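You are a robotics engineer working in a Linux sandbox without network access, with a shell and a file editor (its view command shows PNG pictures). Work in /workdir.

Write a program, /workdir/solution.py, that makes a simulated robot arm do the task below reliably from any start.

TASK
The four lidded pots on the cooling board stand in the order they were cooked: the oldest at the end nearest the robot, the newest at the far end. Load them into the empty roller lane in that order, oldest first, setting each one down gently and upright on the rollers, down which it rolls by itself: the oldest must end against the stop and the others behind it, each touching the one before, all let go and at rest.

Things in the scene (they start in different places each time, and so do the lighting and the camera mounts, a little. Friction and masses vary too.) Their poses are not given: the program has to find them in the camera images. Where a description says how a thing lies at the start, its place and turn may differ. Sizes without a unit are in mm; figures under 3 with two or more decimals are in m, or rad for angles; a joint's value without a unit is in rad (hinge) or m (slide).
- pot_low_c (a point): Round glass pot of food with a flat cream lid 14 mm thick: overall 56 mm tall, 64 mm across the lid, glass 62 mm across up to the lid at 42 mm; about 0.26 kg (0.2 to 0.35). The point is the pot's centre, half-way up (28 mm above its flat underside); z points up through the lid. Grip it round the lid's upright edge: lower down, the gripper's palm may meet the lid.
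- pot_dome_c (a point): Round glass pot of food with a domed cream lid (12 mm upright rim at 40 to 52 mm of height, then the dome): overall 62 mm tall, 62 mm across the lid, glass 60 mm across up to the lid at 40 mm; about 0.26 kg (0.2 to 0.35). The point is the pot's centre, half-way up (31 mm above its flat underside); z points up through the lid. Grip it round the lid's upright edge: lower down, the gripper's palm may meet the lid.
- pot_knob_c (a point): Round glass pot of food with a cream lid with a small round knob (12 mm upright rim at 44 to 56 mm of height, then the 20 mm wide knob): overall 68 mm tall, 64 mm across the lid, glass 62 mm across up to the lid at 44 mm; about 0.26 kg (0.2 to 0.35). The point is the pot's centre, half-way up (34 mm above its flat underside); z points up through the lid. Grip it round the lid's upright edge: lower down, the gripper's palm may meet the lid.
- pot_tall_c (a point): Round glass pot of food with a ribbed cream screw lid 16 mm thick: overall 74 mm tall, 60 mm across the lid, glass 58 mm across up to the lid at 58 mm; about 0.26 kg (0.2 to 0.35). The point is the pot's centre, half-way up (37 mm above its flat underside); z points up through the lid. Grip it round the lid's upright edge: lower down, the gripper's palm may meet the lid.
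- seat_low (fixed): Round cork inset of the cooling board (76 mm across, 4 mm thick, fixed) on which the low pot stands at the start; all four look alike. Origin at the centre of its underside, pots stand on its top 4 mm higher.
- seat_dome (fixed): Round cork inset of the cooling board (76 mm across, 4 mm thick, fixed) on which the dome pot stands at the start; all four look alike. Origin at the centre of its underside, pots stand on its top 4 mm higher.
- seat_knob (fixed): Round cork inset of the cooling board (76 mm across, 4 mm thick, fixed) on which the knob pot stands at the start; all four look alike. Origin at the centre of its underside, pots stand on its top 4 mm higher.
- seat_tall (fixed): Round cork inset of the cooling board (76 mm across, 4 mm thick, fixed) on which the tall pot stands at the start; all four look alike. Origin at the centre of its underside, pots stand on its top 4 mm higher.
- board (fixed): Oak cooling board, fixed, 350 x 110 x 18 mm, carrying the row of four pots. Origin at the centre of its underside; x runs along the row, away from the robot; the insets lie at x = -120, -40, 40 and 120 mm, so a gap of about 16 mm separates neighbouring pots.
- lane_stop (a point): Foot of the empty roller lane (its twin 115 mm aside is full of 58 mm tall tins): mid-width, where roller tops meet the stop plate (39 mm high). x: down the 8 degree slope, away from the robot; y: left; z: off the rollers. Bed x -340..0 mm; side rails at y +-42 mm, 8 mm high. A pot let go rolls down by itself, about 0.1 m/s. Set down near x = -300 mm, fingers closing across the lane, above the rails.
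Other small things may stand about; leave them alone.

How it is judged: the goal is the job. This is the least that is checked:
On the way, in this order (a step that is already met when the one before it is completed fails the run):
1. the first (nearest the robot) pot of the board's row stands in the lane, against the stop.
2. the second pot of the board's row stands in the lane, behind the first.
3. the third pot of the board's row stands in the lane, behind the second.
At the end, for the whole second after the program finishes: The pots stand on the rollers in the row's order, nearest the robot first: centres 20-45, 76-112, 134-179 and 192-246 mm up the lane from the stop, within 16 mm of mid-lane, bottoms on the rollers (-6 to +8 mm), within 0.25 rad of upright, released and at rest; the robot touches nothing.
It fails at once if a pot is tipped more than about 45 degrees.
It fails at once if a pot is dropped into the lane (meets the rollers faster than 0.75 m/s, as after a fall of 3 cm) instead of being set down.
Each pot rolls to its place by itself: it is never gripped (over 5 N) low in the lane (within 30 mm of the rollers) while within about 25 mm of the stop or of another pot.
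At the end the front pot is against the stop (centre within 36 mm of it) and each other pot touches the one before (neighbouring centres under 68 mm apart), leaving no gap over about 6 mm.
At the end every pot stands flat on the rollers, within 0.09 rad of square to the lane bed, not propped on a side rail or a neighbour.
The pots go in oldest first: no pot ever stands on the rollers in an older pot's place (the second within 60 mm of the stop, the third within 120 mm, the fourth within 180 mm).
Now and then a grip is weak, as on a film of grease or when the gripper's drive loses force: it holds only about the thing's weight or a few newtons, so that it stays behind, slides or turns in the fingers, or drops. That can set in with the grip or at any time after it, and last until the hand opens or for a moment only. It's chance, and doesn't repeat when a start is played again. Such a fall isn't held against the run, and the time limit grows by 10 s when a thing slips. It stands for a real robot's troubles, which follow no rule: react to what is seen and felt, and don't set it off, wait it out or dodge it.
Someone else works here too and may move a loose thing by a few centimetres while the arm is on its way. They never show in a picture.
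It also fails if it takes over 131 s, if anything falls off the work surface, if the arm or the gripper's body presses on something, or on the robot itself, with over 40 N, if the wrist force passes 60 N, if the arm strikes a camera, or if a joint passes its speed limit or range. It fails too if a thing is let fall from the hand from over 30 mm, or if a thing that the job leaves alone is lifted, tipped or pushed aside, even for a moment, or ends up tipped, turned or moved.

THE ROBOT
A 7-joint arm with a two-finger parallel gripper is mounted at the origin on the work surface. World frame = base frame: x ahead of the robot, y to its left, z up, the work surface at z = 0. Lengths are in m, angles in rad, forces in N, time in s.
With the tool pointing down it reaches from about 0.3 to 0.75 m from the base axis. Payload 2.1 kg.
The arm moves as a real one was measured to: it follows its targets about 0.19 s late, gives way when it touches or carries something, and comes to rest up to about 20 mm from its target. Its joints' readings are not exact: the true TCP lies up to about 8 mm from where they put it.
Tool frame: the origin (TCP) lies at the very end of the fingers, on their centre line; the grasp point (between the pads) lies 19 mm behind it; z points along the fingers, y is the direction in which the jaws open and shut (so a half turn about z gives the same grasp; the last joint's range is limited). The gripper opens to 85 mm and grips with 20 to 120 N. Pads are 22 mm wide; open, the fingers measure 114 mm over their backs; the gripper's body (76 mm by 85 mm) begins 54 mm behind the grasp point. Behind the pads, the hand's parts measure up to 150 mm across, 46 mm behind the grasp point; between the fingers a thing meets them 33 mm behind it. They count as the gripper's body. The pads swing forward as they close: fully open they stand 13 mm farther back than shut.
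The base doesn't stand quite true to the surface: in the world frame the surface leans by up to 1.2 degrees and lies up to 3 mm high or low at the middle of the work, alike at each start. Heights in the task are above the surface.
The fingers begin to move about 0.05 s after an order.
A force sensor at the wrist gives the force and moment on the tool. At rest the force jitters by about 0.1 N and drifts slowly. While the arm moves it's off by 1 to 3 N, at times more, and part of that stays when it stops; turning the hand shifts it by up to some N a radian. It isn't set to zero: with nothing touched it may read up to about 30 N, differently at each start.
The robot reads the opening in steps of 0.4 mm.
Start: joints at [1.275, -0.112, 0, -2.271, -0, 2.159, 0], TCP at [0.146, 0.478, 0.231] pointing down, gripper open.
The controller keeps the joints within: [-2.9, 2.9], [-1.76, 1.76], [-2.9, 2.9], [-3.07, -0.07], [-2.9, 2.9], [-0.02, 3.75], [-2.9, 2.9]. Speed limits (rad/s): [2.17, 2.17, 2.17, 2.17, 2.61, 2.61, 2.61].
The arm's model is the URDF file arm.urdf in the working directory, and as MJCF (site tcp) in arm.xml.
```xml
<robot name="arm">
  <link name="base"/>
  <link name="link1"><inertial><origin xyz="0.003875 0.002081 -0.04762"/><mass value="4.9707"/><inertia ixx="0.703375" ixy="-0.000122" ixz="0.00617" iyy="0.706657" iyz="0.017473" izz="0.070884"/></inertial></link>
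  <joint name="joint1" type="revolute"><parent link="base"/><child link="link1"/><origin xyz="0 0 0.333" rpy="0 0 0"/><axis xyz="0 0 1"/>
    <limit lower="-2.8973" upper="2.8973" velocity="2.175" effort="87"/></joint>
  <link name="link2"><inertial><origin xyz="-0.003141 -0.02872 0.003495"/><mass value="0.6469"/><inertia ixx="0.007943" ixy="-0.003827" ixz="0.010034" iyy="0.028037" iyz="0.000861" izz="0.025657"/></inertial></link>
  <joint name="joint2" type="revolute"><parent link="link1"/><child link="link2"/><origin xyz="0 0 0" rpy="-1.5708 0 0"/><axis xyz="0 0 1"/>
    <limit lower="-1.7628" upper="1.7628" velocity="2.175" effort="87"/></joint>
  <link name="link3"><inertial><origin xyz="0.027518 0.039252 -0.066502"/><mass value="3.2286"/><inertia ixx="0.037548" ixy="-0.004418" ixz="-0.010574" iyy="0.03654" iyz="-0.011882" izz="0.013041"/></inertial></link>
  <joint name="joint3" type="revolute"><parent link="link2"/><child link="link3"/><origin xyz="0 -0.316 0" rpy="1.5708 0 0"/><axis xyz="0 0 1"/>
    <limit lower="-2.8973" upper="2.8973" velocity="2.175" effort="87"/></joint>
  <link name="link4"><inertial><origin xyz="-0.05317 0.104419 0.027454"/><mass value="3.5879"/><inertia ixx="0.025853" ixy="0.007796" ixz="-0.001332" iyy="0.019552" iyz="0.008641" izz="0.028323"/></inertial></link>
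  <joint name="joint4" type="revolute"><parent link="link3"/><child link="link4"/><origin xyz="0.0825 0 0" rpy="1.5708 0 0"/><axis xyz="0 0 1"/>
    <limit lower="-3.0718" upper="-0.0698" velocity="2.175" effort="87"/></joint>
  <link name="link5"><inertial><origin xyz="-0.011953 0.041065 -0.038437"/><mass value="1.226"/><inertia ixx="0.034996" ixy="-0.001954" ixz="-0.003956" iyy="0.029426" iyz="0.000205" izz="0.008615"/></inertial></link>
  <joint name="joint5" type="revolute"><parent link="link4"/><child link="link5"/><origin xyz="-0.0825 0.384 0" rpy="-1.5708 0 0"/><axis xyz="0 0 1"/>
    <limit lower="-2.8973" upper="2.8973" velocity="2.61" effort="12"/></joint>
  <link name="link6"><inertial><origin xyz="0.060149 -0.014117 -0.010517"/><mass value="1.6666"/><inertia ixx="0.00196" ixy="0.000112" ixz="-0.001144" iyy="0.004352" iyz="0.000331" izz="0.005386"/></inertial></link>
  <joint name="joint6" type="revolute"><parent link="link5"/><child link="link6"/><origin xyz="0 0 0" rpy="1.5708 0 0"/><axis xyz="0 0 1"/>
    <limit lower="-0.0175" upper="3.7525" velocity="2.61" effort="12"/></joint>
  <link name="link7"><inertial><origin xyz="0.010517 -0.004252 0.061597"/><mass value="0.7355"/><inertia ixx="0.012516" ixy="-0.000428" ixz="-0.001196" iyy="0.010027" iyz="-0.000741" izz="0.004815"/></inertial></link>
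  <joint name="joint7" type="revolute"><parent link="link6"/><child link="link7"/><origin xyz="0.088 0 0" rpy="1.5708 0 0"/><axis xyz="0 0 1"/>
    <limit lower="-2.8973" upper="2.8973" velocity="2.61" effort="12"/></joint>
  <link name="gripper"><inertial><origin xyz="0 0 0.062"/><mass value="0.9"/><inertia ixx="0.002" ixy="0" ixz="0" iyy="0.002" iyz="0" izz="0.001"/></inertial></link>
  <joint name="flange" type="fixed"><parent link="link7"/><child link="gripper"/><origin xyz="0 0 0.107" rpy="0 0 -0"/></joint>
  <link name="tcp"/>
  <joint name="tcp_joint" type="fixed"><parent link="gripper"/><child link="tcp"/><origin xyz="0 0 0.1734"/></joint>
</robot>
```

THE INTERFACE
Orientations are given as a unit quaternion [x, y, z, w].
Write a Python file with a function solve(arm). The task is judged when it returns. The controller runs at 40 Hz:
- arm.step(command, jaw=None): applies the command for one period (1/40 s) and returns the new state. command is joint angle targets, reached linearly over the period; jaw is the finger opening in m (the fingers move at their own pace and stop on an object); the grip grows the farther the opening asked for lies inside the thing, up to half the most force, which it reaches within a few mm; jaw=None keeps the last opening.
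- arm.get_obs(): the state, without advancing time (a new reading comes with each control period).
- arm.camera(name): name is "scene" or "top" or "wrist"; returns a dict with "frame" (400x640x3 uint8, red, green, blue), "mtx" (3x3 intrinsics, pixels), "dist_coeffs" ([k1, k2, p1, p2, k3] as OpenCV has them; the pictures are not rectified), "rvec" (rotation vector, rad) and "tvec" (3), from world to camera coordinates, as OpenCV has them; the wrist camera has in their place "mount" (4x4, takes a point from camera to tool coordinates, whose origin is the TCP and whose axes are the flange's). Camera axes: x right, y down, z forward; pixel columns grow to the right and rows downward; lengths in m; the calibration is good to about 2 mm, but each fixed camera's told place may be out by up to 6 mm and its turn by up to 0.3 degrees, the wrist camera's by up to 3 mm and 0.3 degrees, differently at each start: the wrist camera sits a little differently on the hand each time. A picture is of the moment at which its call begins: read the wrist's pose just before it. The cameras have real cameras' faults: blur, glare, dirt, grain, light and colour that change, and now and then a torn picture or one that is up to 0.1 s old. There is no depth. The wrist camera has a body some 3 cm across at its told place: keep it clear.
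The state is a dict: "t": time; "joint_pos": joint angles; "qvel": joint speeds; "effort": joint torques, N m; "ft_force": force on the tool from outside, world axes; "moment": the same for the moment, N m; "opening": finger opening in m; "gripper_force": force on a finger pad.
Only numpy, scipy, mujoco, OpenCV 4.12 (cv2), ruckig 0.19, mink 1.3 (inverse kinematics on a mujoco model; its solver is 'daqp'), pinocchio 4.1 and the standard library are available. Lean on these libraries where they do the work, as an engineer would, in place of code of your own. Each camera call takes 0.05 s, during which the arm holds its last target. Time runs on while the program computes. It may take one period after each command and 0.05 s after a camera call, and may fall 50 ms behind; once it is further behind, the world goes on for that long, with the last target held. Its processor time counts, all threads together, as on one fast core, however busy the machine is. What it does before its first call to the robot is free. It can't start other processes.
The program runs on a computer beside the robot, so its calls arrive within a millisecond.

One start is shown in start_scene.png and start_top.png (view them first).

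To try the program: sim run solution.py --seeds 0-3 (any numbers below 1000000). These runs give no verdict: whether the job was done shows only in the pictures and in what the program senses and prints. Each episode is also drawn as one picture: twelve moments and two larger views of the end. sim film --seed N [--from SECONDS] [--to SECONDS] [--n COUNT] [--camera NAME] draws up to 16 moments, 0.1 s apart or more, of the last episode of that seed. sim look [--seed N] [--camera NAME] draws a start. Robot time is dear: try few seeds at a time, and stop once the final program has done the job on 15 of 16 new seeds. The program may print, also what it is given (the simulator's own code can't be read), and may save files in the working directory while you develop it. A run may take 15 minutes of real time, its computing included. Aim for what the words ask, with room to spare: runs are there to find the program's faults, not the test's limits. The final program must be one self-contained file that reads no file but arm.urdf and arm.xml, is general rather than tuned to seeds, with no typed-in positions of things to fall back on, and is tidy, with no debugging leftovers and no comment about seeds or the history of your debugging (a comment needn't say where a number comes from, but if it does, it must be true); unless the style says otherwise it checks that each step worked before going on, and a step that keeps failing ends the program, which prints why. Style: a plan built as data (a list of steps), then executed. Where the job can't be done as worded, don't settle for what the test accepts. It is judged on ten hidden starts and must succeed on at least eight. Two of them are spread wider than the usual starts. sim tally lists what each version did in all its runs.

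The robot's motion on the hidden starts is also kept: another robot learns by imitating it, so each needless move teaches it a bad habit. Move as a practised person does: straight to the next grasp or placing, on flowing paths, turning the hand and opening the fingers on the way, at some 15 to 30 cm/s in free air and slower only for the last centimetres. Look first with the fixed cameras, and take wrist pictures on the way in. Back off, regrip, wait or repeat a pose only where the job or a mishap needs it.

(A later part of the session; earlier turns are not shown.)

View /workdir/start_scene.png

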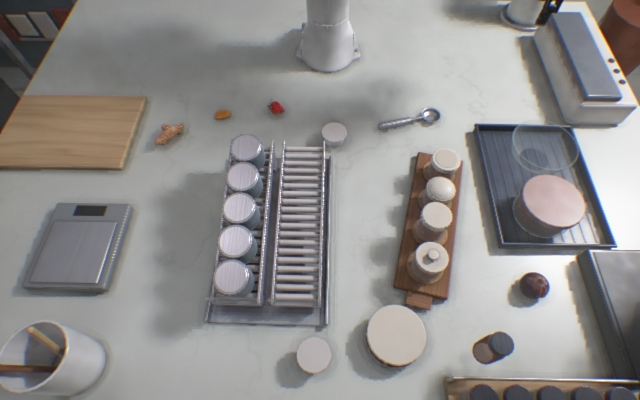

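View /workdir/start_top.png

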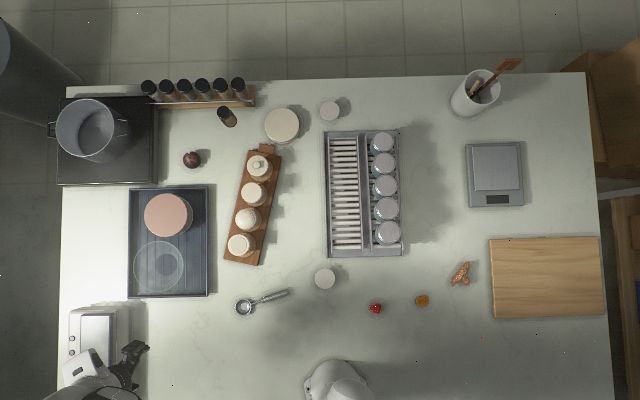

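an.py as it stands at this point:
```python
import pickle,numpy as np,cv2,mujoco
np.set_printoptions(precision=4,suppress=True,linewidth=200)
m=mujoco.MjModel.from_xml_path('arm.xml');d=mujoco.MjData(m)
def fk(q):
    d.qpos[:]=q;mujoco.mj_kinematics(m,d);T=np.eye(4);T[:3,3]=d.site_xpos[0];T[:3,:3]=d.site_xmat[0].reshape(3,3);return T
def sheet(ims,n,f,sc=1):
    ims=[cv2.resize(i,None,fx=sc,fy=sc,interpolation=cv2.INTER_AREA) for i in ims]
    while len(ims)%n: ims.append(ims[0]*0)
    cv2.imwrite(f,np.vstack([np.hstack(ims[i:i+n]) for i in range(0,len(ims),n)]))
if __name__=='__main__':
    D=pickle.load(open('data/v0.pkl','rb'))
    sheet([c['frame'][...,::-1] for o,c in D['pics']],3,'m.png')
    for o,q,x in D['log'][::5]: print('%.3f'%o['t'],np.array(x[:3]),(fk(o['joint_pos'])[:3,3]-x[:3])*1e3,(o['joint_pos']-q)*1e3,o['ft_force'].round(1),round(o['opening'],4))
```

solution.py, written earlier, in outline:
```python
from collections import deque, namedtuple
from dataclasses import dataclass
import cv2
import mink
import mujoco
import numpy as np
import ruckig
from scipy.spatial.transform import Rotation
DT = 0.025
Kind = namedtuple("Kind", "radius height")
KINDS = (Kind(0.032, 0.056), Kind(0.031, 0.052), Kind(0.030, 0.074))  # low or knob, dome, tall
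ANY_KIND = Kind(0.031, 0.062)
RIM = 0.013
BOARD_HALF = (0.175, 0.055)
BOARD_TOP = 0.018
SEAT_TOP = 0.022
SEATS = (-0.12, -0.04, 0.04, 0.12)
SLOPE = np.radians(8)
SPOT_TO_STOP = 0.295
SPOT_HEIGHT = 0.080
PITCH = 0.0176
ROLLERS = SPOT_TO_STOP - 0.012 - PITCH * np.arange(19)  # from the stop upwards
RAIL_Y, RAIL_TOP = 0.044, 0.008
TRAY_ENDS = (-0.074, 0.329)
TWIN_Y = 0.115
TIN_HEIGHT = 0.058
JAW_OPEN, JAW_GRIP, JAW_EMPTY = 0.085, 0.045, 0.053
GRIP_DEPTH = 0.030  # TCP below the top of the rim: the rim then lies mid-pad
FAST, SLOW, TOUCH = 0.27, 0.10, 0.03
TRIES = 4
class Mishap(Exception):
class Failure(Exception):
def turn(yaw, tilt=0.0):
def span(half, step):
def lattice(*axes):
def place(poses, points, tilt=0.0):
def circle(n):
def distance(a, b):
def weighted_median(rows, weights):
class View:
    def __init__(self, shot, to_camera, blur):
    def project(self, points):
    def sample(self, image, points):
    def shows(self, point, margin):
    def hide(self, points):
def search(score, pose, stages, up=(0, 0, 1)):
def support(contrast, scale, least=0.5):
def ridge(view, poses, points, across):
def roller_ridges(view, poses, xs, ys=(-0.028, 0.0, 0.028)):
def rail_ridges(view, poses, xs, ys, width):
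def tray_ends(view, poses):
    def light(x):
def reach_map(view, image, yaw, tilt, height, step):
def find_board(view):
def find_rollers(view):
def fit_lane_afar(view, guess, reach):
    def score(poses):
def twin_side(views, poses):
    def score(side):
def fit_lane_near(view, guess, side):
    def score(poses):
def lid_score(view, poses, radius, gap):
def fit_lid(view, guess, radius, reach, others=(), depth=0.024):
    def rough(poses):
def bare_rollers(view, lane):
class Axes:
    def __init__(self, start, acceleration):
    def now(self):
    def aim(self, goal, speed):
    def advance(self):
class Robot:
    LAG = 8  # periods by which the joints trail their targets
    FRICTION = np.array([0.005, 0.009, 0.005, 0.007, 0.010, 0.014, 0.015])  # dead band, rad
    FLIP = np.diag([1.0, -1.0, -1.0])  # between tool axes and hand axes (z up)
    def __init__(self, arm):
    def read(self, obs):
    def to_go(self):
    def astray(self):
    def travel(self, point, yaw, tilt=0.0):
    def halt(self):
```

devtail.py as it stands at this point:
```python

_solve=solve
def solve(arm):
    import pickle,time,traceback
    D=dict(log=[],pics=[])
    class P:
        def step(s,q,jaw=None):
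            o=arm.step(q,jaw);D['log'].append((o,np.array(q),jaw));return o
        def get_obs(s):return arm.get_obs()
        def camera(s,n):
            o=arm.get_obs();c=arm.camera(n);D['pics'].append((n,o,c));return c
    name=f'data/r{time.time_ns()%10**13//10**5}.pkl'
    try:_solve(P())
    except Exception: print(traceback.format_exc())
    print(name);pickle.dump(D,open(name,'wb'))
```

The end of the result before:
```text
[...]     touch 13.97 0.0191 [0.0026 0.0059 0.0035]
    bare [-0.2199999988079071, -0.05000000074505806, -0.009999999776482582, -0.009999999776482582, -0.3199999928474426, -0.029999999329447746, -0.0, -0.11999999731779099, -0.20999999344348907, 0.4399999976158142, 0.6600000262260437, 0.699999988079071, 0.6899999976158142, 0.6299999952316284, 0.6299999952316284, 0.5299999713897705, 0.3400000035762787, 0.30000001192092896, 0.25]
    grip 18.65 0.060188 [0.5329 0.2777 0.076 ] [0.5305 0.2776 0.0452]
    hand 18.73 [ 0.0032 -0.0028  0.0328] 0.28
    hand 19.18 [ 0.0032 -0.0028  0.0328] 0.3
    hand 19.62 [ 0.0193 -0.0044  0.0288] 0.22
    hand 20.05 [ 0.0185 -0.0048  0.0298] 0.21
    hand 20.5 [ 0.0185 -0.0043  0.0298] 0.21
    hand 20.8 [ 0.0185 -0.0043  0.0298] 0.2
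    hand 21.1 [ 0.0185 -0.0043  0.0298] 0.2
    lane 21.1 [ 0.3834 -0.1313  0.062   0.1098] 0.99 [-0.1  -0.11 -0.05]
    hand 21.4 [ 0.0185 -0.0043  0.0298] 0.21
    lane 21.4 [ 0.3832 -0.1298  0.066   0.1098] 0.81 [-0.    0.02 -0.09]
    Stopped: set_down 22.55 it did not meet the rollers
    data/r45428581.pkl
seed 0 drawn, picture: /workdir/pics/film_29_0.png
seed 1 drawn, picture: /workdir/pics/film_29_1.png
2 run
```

```bash
cd /workdir; rm data/r45429274.pkl; cat > show.py <<'E'
import sys
from an import *
def load(n):
    D=pickle.load(open(f'data/r{n}.pkl','rb'))
    for _,_,c in D['pics']:
        if c['frame'].ndim==1:c['frame']=cv2.imdecode(c['frame'],1)[...,::-1].copy()
    return D
if __name__=='__main__':
    D=load(sys.argv[1]);a,b=map(float,sys.argv[2:4]);k=int(sys.argv[4]) if len(sys.argv)>4 else 1
    ims=[cv2.putText(c['frame'][...,::-1].copy(),'%.2f'%o['t'],(5,30),0,1,(0,0,255),2) for n,o,c in D['pics'] if a<=o['t']<=b][::k]
    sheet(ims,4,'m.png',.75)
E
python show.py 45428581 2.4 22.5 2
python - <<'E'
s=open('/workdir/devtail.py').read()
s=s.replace("    print(name);","    for _,_,c in D['pics']:c['frame']=cv2.imencode('.jpg',c['frame'][...,::-1],[1,96])[1].ravel()\n    print(name);")
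open('/workdir/devtail.py','w').write(s)
E
```

View /workdir/m.png

View /workdir/pics/film_29_0.png

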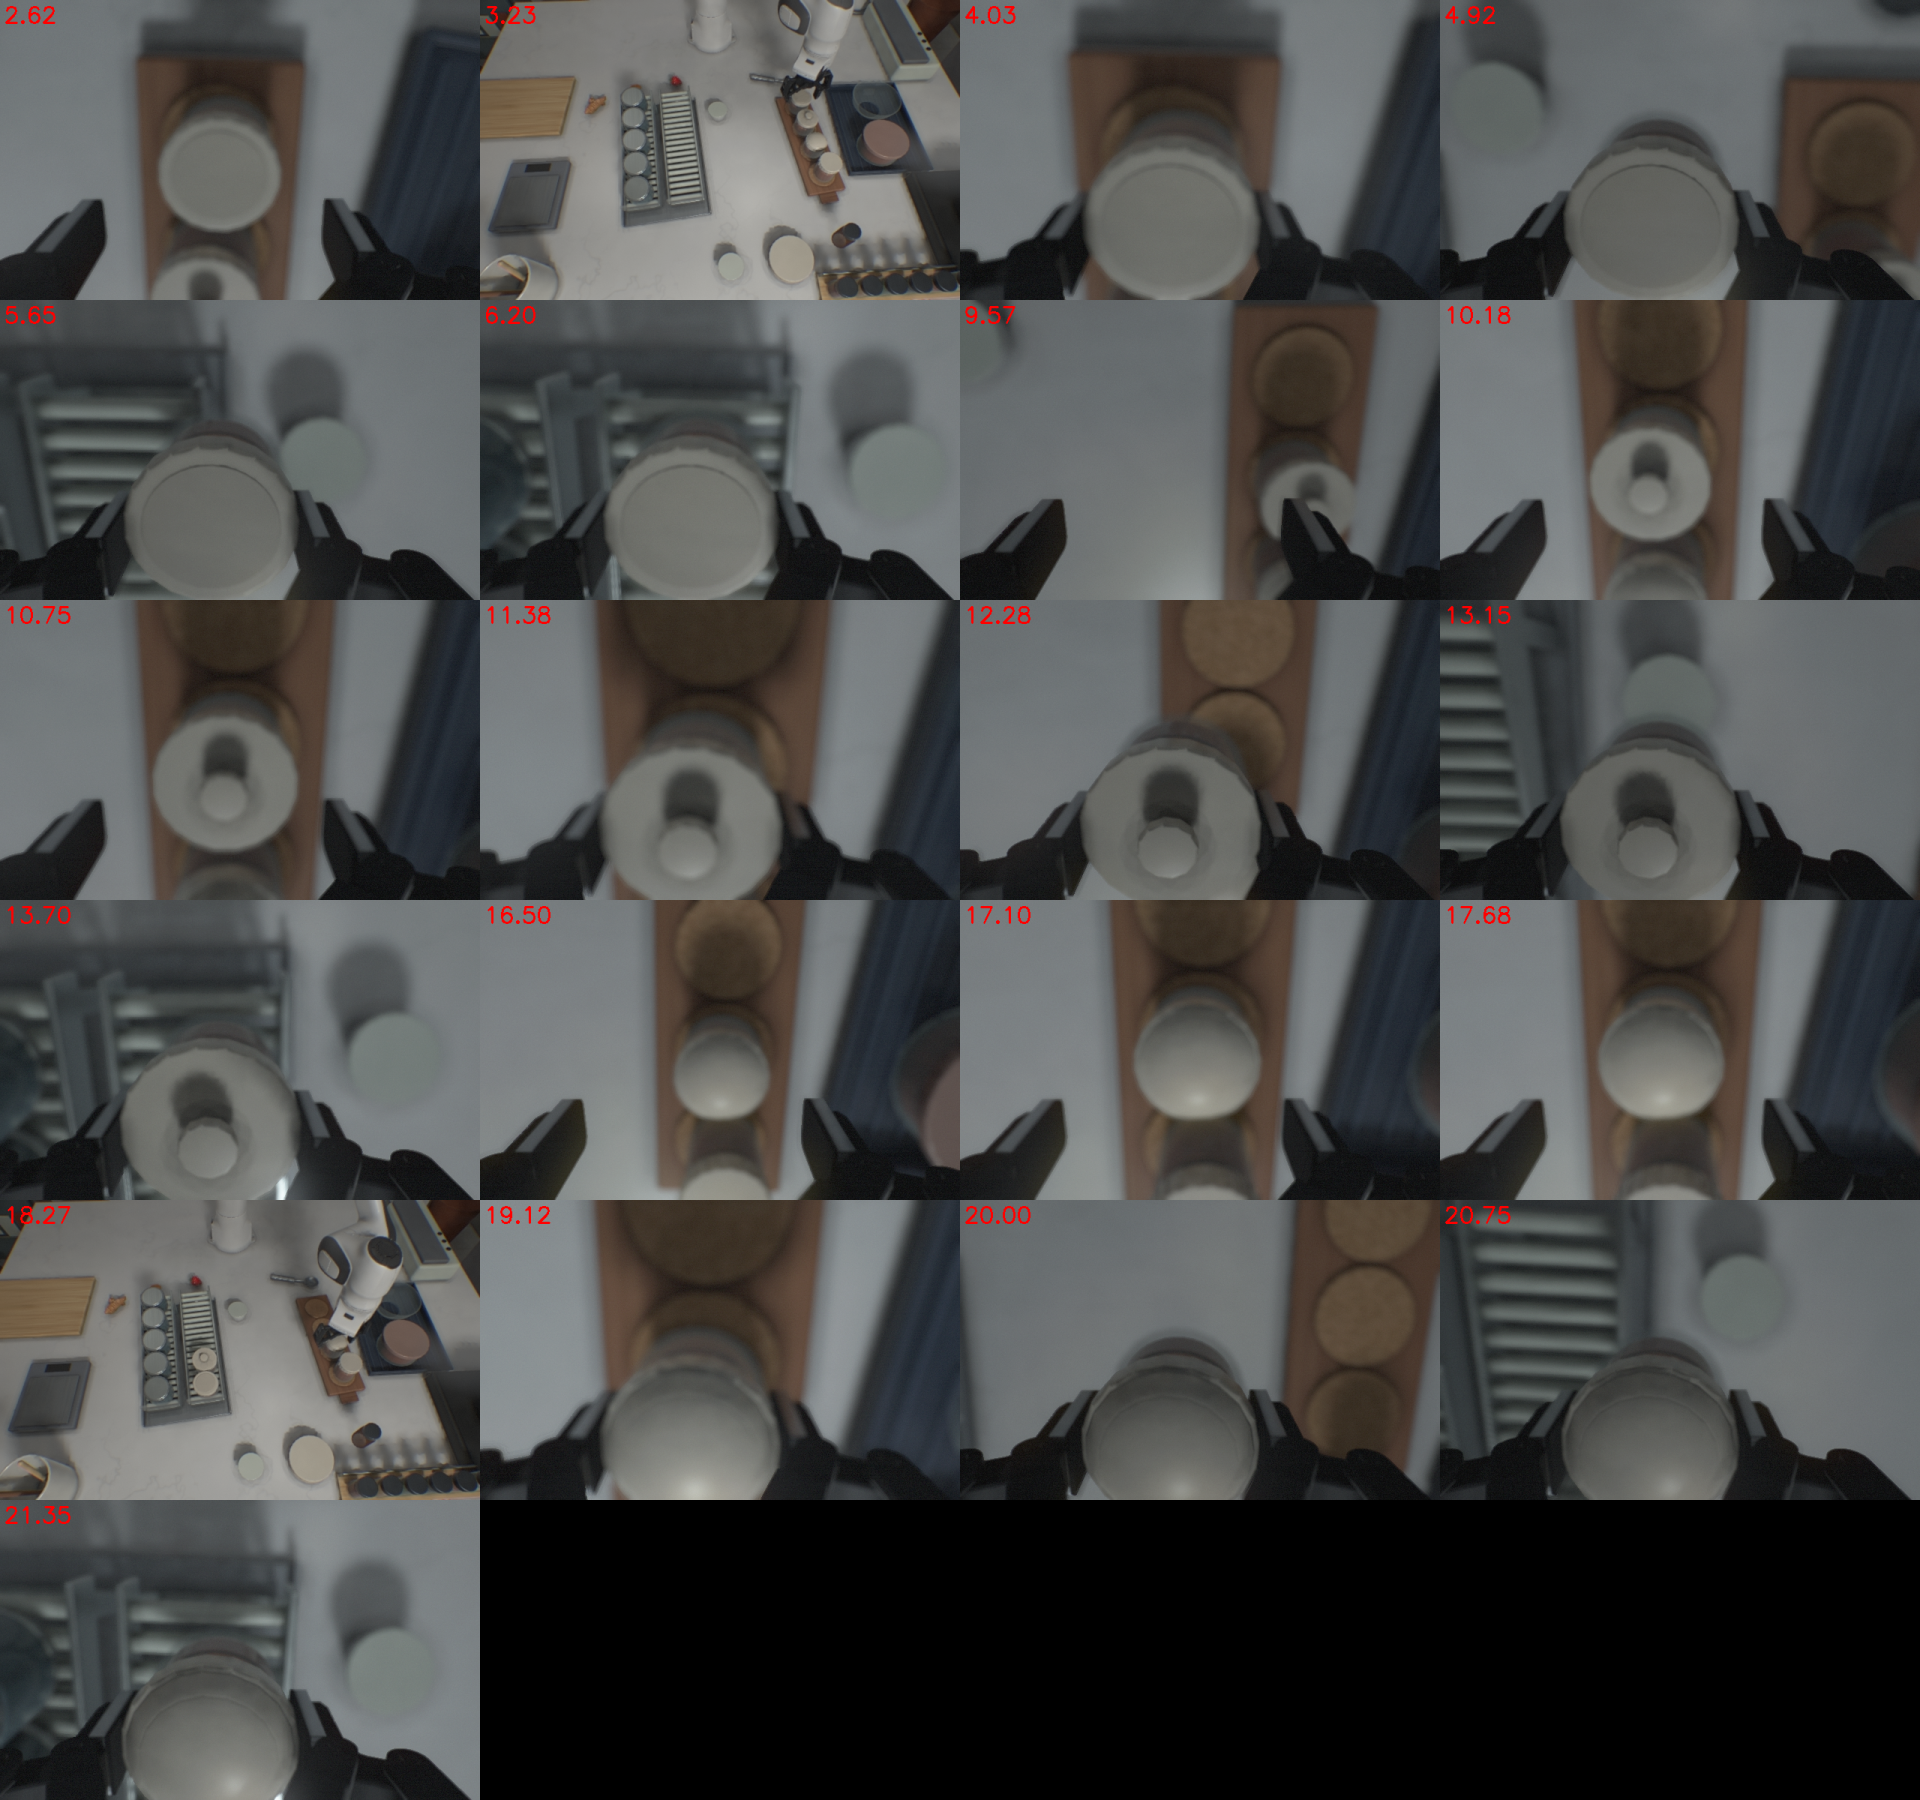

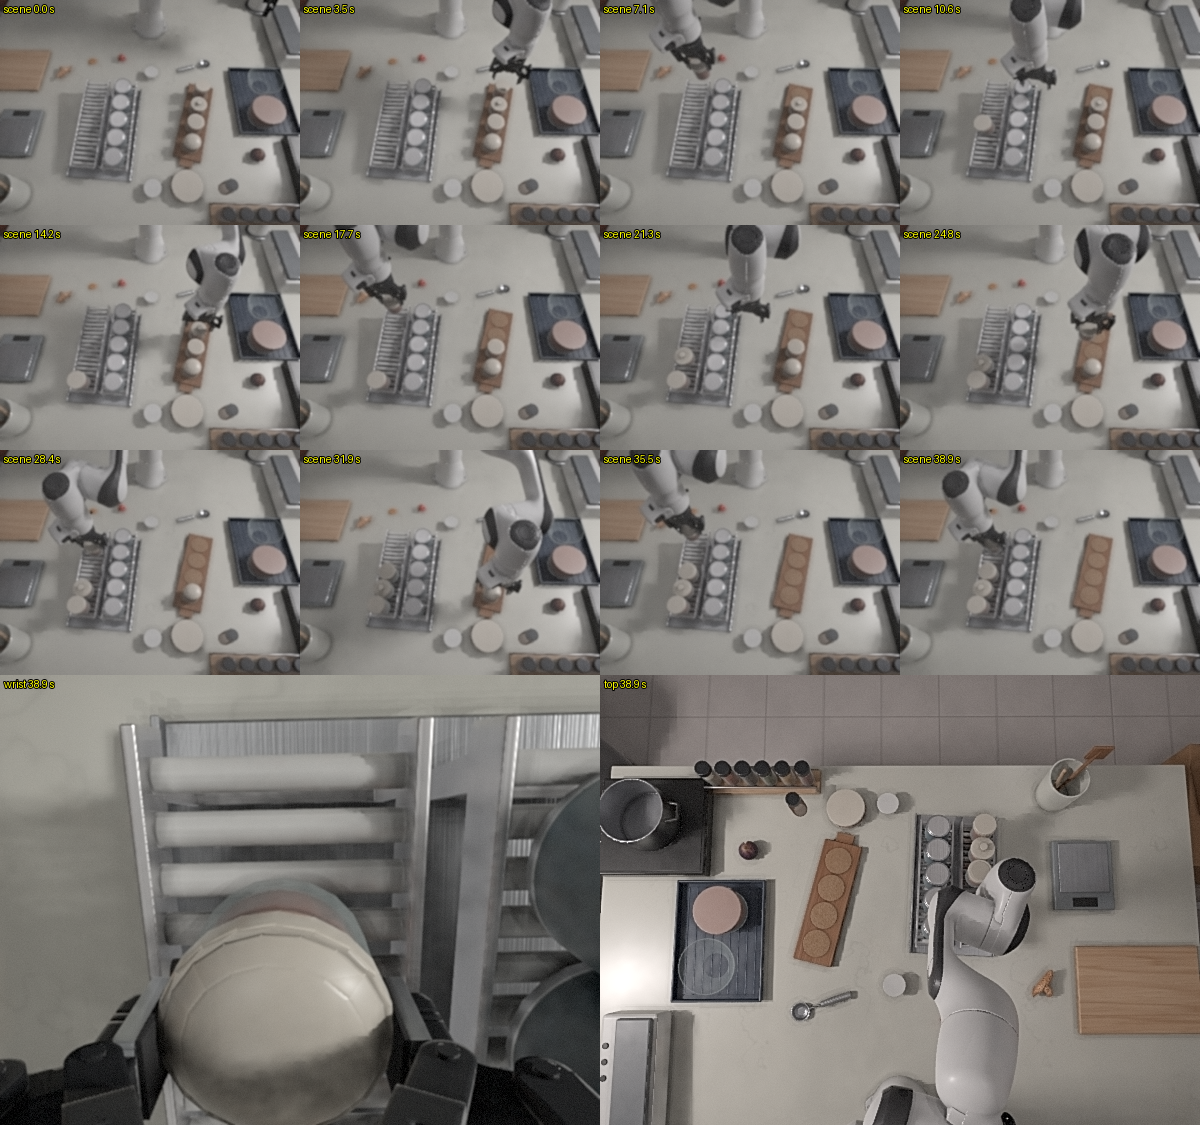

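```bash
cd /workdir; cat > lg.py <<'E'
from show import *
D=load(sys.argv[1]);a,b=map(float,sys.argv[2:4]);k=int(sys.argv[4])
for o,q,j in [l for l in D['log'] if a<=l[0]['t']<=b][::k]:
    p=fk(o['joint_pos'])[:3,3];print('%.2f'%o['t'],(p*1e3).round(1),((fk(q)[:3,3]-p)*1e3).round(1),o['ft_force'].round(1),'%.1f %.1f'%(o['opening']*1e3,o['gripper_force']),j)
E
python lg.py 45428581 2.4 8.2 3; echo; python lg.py 45428581 21 23.3 2
cat > wt3.py <<'E'
from show import *
import solution as S
D=load(45428581);ims=[]
for n,o,c in D['pics']:
    if n=='wrist' and fk(o['joint_pos'])[1,3]<-.05:
        v=S.View(c,np.linalg.inv(fk(o['joint_pos'])@c['mount']),1.2)
        im=cv2.convertScaleAbs(c['frame'][...,::-1],alpha=1.8)
        for p,col in (([.3817,-.130,.066,.12],(0,0,255)),([.3796,-.1242,.08,.12],(0,255,0))):
            P=S.place(p,np.vstack([S.lattice(np.linspace(-.044,.046,10),[-.044,.044,-.071],[.008]),S.lattice(S.ROLLERS[-6:],[-.03,.03],[-.004])]),S.SLOPE)
            for a in np.stack(v.project(P),-1):cv2.circle(im,tuple(a.round().astype(int)),2,col,-1)
        cv2.putText(im,'%.2f'%o['t'],(5,30),0,1,(0,0,255),2);ims.append(im)
sheet(ims[:12],3,'m.png')
E
python wt3.py
```

View /workdir/m.png

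```text
2.42 [366.8 266.3 112.8] [5.8 3.9 5.7] [ -3.7 -15.3  -6.4] 85.1 0.0 0.085
2.50 [368.3 265.9 113.5] [5.6 4.5 3.3] [ -3.7 -14.9  -6.6] 85.1 0.0 0.085
2.58 [368.8 266.  113.8] [ 5.1  3.7 -2.6] [ -4.  -14.7  -6.6] 85.1 0.0 0.085
2.70 [369.3 266.4 112.5] [  4.1   2.7 -14.7] [ -4.2 -15.2  -5.6] 85.1 0.0 0.085
2.77 [369.9 266.6 109.4] [  4.6   2.5 -22.6] [ -4.6 -15.   -5.3] 85.1 0.0 0.085
2.85 [371.2 267.3 103.9] [  4.6   2.3 -27.9] [ -3.7 -15.   -5.7] 85.1 0.0 0.085
2.98 [373.6 268.1  88.6] [  3.7   2.4 -23.9] [ -5.1 -14.9  -6.4] 85.1 0.0 0.085
3.05 [374.4 268.1  77.7] [  2.6   2.4 -16.4] [ -4.2 -15.9  -7.7] 85.1 0.0 0.085
3.12 [374.2 267.6  67.6] [ 3.9  3.1 -7.4] [ -3.9 -15.4  -6.9] 85.1 0.0 0.085
3.20 [373.9 267.1  60. ] [3.1 2.5 2.3] [ -3.2 -14.8  -8.2] 85.1 0.0 0.085
3.33 [372.5 265.7  54.2] [4.3 3.7 8. ] [ -4.3 -14.8  -7.4] 85.1 0.0 0.045
3.40 [372.7 265.8  54.3] [4.1 3.7 7.9] [ -4.  -15.   -6.7] 76.0 0.0 0.045
3.48 [373.3 266.2  54.7] [3.6 3.3 7.5] [ -5.8 -13.   -4. ] 65.7 2.4 0.045
3.55 [374.8 267.1  56.6] [2.  2.3 5.6] [ -3.2 -13.9  -8. ] 62.0 65.5 0.045
3.67 [374.7 267.1  56.4] [0.6 1.3 9.4] [ -3.8 -14.6  -9.2] 62.0 65.6 0.045
3.75 [374.6 267.1  56.3] [ 0.6  1.  14.4] [ -3.8 -14.8  -9.4] 62.0 65.6 0.045
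3.83 [374.5 267.2  56.3] [ 1.3  1.3 24.7] [ -4.  -14.7  -9.5] 62.0 65.6 0.045
3.90 [374.8 267.5  57. ] [ 1.4  1.1 38.5] [ -4.5 -14.8 -10.1] 62.0 65.7 0.045
3.98 [375.3 267.9  60.5] [ 0.4  0.  51.2] [ -5.  -14.7 -11.6] 62.0 65.7 0.045
4.10 [376.6 268.8  76.8] [-0.6 -4.9 60.9] [ -4.5 -14.5 -11. ] 62.0 65.7 0.045
4.17 [377.9 269.3  92.5] [ -3.3 -11.   55.7] [ -3.6 -14.3  -9.4] 62.0 65.7 0.045
4.25 [378.9 268.2 109.5] [-10.  -22.8  39.4] [ -3.6 -14.9  -9. ] 62.0 65.7 0.045
4.33 [378.3 263.4 124.6] [ -9.5 -31.   25.9] [ -3.9 -13.9  -7.6] 62.0 65.7 0.045
4.40 [377.5 254.7 135.6] [ -8.4 -38.9  14.9] [ -4.6 -13.1  -6. ] 62.0 65.7 0.045
4.47 [377.8 242.6 141.7] [ -8.3 -53.    8.7] [ -4.1 -13.3  -7. ] 62.0 65.7 0.045
4.60 [379.2 213.3 142.5] [ -8.2 -50.3   7.2] [ -2.6 -15.9  -7.5] 62.0 65.7 0.045
4.67 [380.1 192.8 140.5] [ -4.1 -48.4   8.1] [ -3.5 -15.9  -9.4] 62.0 65.7 0.045
4.75 [381.4 171.4 138.4] [-11.  -49.3   6.4] [ -3.2 -14.6  -8.2] 62.0 65.7 0.045
4.83 [382.4 150.  136.6] [-13.8 -48.3   7.8] [ -3.1 -14.2  -9.1] 62.0 65.7 0.045
4.90 [381.4 128.4 134.4] [-13.  -46.4  10.7] [ -3.8 -14.7  -9. ] 62.0 65.7 0.045
5.03 [378.2  93.3 131.9] [-10.1 -44.2  12.3] [ -4.2 -16.2  -8.9] 62.0 65.7 0.045
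5.10 [377.1  73.7 131.9] [ -8.1 -44.2   9.4] [ -3.7 -14.1  -8.7] 62.0 65.7 0.045
5.17 [376.   54.6 131.8] [ -3.6 -44.8  12.4] [ -4.3 -15.6  -8.4] 62.0 65.7 0.045
5.25 [376.   35.6 131.8] [ -3.2 -45.8  13.3] [ -4.  -13.9 -10.6] 62.0 65.7 0.045
5.33 [376.5  16.5 132. ] [ -3.4 -46.8  14. ] [ -4.6 -15.1  -8.2] 62.0 65.7 0.045
5.45 [375.4 -16.7 132.1] [ -2.2 -46.8  14.5] [ -3.  -15.3  -9.4] 62.0 65.7 0.045
5.53 [373.9 -36.2 132.9] [ -0.7 -44.7  15.4] [ -3.  -14.9  -8.1] 62.0 65.7 0.045
5.60 [372.3 -55.4 134.6] [  2.5 -39.8  14.1] [ -3.7 -14.2  -9.7] 62.0 65.7 0.045
5.72 [372.1 -84.2 138.9] [ 11.1 -27.1   3.6] [ -4.7 -14.8  -9.1] 62.0 65.7 0.045
5.80 [374.  -97.6 140.6] [  7.7 -18.   -9.1] [ -3.4 -15.9  -8. ] 62.0 65.7 0.045
5.88 [ 374.7 -106.6  139.5] [ 10.9 -14.3 -15.9] [ -3.6 -15.9  -7.2] 62.0 65.7 0.045
6.00 [ 375.8 -114.7  129.4] [ 14.8 -15.2 -14.3] [ -4.9 -15.5  -7.6] 62.0 65.7 0.045
6.08 [ 377.9 -118.2  121.2] [  5.4 -11.2  -3. ] [ -3.4 -15.3  -7.9] 62.0 65.7 0.045
6.15 [ 378.6 -121.   113.9] [ 4.7 -3.1  8.9] [ -2.8 -14.6  -9.7] 62.0 65.7 0.045
6.28 [ 382.5 -123.2  112.6] [ 1.7  1.9 26.9] [ -3.  -14.8  -9.1] 62.0 66.0 0.045
6.35 [ 383.7 -123.6  114.5] [ 1.8  0.7 35. ] [ -3.9 -14.9  -9.8] 62.0 66.0 0.045
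6.42 [ 384.5 -123.7  118.9] [-0.4  0.1 34.4] [ -3.  -14.1  -9.3] 62.0 66.0 0.045
6.50 [ 385.7 -124.1  125.8] [-2.6  0.3 17.3] [ -3.  -15.2  -9.1] 62.0 66.0 0.045
6.58 [ 387.  -124.5  132.1] [-5.9  0.7  2.3] [ -4.2 -14.3  -7. ] 62.0 66.0 0.045
6.70 [ 386.8 -124.5  133.7] [-5.6  3.5 -9.4] [ -4.  -15.8  -7.7] 62.0 66.0 0.045
6.78 [ 383.6 -123.5  130.5] [ -0.2   6.1 -10.5] [ -4.1 -14.5  -8.3] 62.0 66.0 0.045
6.85 [ 380.4 -122.4  125.5] [ 1.7  7.6 -1.8] [ -4.2 -14.3  -9.1] 62.0 66.0 0.045
6.92 [ 378.7 -121.   120.5] [4.8 7.3 7. ] [ -5.  -14.5  -9.6] 62.0 65.9 0.045
7.00 [ 377.6 -119.3  117.8] [4.  4.3 9.4] [ -3.5 -15.   -9.2] 62.0 65.9 0.045
7.08 [ 377.8 -117.8  117.2] [5.1 2.  2.4] [ -3.9 -14.4  -8.1] 62.0 65.9 0.045
7.15 [ 378.2 -117.   117.1] [ 4.3  1.3 -0.2] [ -3.9 -14.1  -8.2] 62.0 65.9 0.045
7.22 [ 378.7 -117.   116.5] [ 3.8  1.2 -1.8] [ -3.8 -15.2  -8.6] 62.0 65.9 0.045
7.30 [ 379.1 -117.   115. ] [ 3.5  1.2 -2.4] [ -3.8 -15.3  -8.6] 62.0 65.9 0.045
7.38 [ 379.3 -116.9  112.7] [ 3.4  1.1 -2.4] [ -4.  -14.9  -8.2] 62.0 65.9 0.045
7.45 [ 380.3 -116.9  111.2] [ 2.5  1.1 -3.1] [ -2.2 -14.9  -4.6] 62.0 66.2 0.045
7.53 [ 381.5 -117.   111. ] [ 1.4  1.2 -5.1] [ -3.6 -13.8  -3.5] 62.0 66.3 0.045
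7.60 [ 382.2 -117.1  110.7] [ 1.5  1.3 -5.8] [ -3.8 -14.7  -5.7] 64.6 0.0 0.085
7.67 [ 382.  -117.   108.8] [0.3 1.7 3.5] [ -3.6 -15.5  -6.1] 74.9 0.0 0.085
7.75 [ 381.4 -116.7  106.9] [ 2.1  2.2 11.1] [ -3.9 -15.3  -6.2] 84.0 0.0 0.085
7.83 [ 381.3 -116.7  106.8] [ 1.4  3.1 21.3] [ -3.9 -14.3  -5.9] 85.1 0.0 0.085
7.90 [ 382.2 -117.   107.9] [-0.3  4.  34.4] [ -3.8 -14.6  -6.8] 85.1 0.0 0.085
7.97 [ 382.9 -117.4  111.9] [-1.9  4.9 46.6] [ -3.5 -14.4  -7.1] 85.1 0.0 0.085
8.05 [ 382.9 -117.8  120.6] [-2.5  5.8 54.2] [ -4.6 -13.8  -8.5] 85.1 0.0 0.085
8.12 [ 383.2 -118.2  133.9] [-3.   8.9 55.7] [ -2.9 -14.8  -7.3] 85.1 0.0 0.085
8.20 [ 383.8 -118.2  150.6] [-3.5 13.3 49.7] [ -3.4 -13.5  -7.4] 85.1 0.0 0.085

21.00 [ 394.3 -104.1  155.8] [-15.2 -14.3  -4.1] [ -3.4 -15.3  -8.1] 60.2 65.3 0.045
21.05 [ 389.7 -110.6  153.8] [-11.   -7.7  -8.4] [ -3.  -16.4  -8.8] 60.2 65.3 0.045
21.15 [ 381.2 -117.7  147.9] [-2.   0.5 -9.8] [ -3.8 -16.   -9.9] 60.2 65.3 0.045
21.20 [ 378.5 -118.4  144.5] [  0.9   1.1 -11.2] [ -4.6 -15.4  -9.6] 60.2 65.3 0.045
21.25 [ 377.2 -117.9  140.9] [  2.5   0.6 -12. ] [ -4.2 -15.3  -9.4] 60.2 65.3 0.045
21.30 [ 376.5 -117.1  136.9] [  3.8  -0.3 -11.2] [ -3.3 -14.8  -8.7] 60.2 65.3 0.045
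21.35 [ 376.3 -116.3  132.6] [ 6.6 -1.5 -5.8] [ -4.  -14.7  -9.1] 60.2 65.3 0.045
21.45 [ 376.5 -115.1  124.6] [ 6.6 -4.6 10.8] [ -3.5 -15.   -9.6] 60.2 65.3 0.045
21.50 [ 376.7 -114.8  122. ] [ 6.5 -7.3 14.6] [ -2.8 -14.9 -10.5] 60.2 65.3 0.045
21.55 [ 376.3 -114.7  120.7] [ 5.6 -8.9 12.5] [ -3.8 -14.3 -10.1] 60.2 65.3 0.045
21.60 [ 376.6 -115.   120.9] [ 10.9 -11.3  11.1] [ -4.2 -14.8  -9.1] 60.2 65.3 0.045
21.65 [ 377.3 -115.8  121.5] [  9.4 -10.4   8. ] [ -3.3 -14.3  -8.9] 60.2 65.3 0.045
21.70 [ 378.2 -117.   122.1] [ 6.3 -7.5  3.9] [ -3.3 -14.7  -8.5] 60.2 65.3 0.045
21.75 [ 379.1 -118.2  122.5] [ 5.1 -6.   1.8] [ -2.9 -15.3  -8.5] 60.2 65.3 0.045
21.80 [ 379.2 -119.1  122.4] [ 5.  -5.1  0.5] [ -3.1 -14.9  -8.5] 60.2 65.3 0.045
21.85 [ 379.1 -119.6  121.7] [ 5.2 -4.7 -0.3] [ -3.4 -15.1  -8.4] 60.2 65.3 0.045
21.90 [ 379.1 -119.7  120.6] [ 5.2 -4.5 -0.7] [ -4.1 -15.2  -8.7] 60.2 65.3 0.045
21.95 [ 379.3 -119.7  119.3] [ 5.1 -4.5 -0.9] [ -3.4 -14.6  -9.1] 60.2 65.3 0.045
22.00 [ 379.5 -119.8  117.7] [ 4.9 -4.5 -0.8] [ -3.6 -14.8  -9.3] 60.2 65.3 0.045
22.05 [ 379.7 -119.8  116.1] [ 4.8 -4.5 -0.6] [ -3.1 -15.2  -9. ] 60.2 65.3 0.045
22.10 [ 379.9 -119.8  114.3] [ 4.6 -4.5 -0.3] [ -3.2 -14.5  -8.9] 60.2 65.3 0.045
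22.15 [ 380.2 -119.8  112.6] [ 4.4 -4.5 -0.1] [ -3.2 -14.6  -9.4] 60.2 65.3 0.045
22.20 [ 380.4 -119.8  111. ] [ 4.3 -4.5  0.1] [ -3.3 -14.8  -8.9] 60.2 65.3 0.045
22.25 [ 380.6 -119.9  109.4] [ 4.1 -4.5  0.2] [ -2.8 -14.8  -9. ] 60.2 65.3 0.045
22.30 [ 380.8 -119.9  107.9] [ 4.  -4.4  0.3] [ -3.1 -14.8  -8.9] 60.2 65.3 0.045
22.35 [ 381.1 -119.9  106.4] [ 3.8 -4.4  0.3] [ -3.6 -15.1  -8.8] 60.2 65.3 0.045
22.40 [ 381.3 -119.9  105. ] [ 3.6 -4.4  0.2] [ -3.5 -14.5  -9. ] 60.2 65.3 0.045
22.45 [ 381.5 -120.   103.7] [ 3.5 -4.4  0.1] [ -3.3 -14.9  -9. ] 60.2 65.3 0.045
22.50 [ 381.8 -120.   102.3] [ 3.3 -4.3  0.1] [ -3.8 -15.1  -8.8] 60.2 65.3 0.045
22.55 [ 382.  -120.   100.9] [ 3.5 -4.3  0.6] [ -3.3 -14.8  -9.1] 60.2 65.3 0.045
22.60 [ 382.8 -120.1  100.1] [ 2.9 -5.   3.3] [ -2.4 -13.3  -2.2] 60.2 66.1 0.045
22.65 [ 383.7 -120.2  100.2] [ 1.5 -5.5  3.9] [ -3.3 -14.7  -6.2] 60.2 65.7 0.045
22.70 [ 383.7 -120.3  100.3] [ 1.4 -6.3  3.4] [ -3.2 -14.3  -6.5] 60.2 65.7 0.045
22.75 [ 383.7 -120.4  100.3] [ 1.5 -7.   2.8] [ -3.  -14.1  -6.4] 60.2 65.7 0.045
22.85 [ 383.6 -120.9  100.3] [ 1.7 -7.2  2. ] [ -2.8 -14.   -6.3] 60.2 65.7 0.045
22.90 [ 383.4 -121.4  100.3] [ 1.9 -7.4  1.3] [ -2.8 -14.1  -6.1] 60.2 65.7 0.045
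22.95 [ 383.3 -122.   100.3] [ 2.2 -7.5  0.5] [ -2.8 -13.8  -5.7] 60.2 65.7 0.045
23.00 [ 383.2 -122.5  100.2] [ 2.4 -7.5 -0.2] [ -3.  -13.9  -5.5] 60.2 65.7 0.045
23.05 [ 383.2 -123.1  100.2] [ 2.4 -7.5 -0.8] [ -3.1 -13.7  -5.3] 60.2 65.6 0.045
23.15 [ 383.5 -124.   100. ] [ 2.2 -6.9 -1.4] [ -3.  -13.9  -4.1] 60.2 65.6 0.045
23.20 [ 383.7 -124.4  100. ] [ 2.1 -6.9 -2.1] [ -2.7 -13.6  -4. ] 60.2 65.6 0.045
23.25 [ 383.8 -124.6   99.9] [ 2.  -6.9 -2.8] [ -3.  -13.7  -3.5] 60.2 65.6 0.045
23.30 [ 384.  -124.8   99.9] [ 1.8 -7.  -3.4] [ -2.8 -13.4  -2.7] 60.2 65.6 0.045
```

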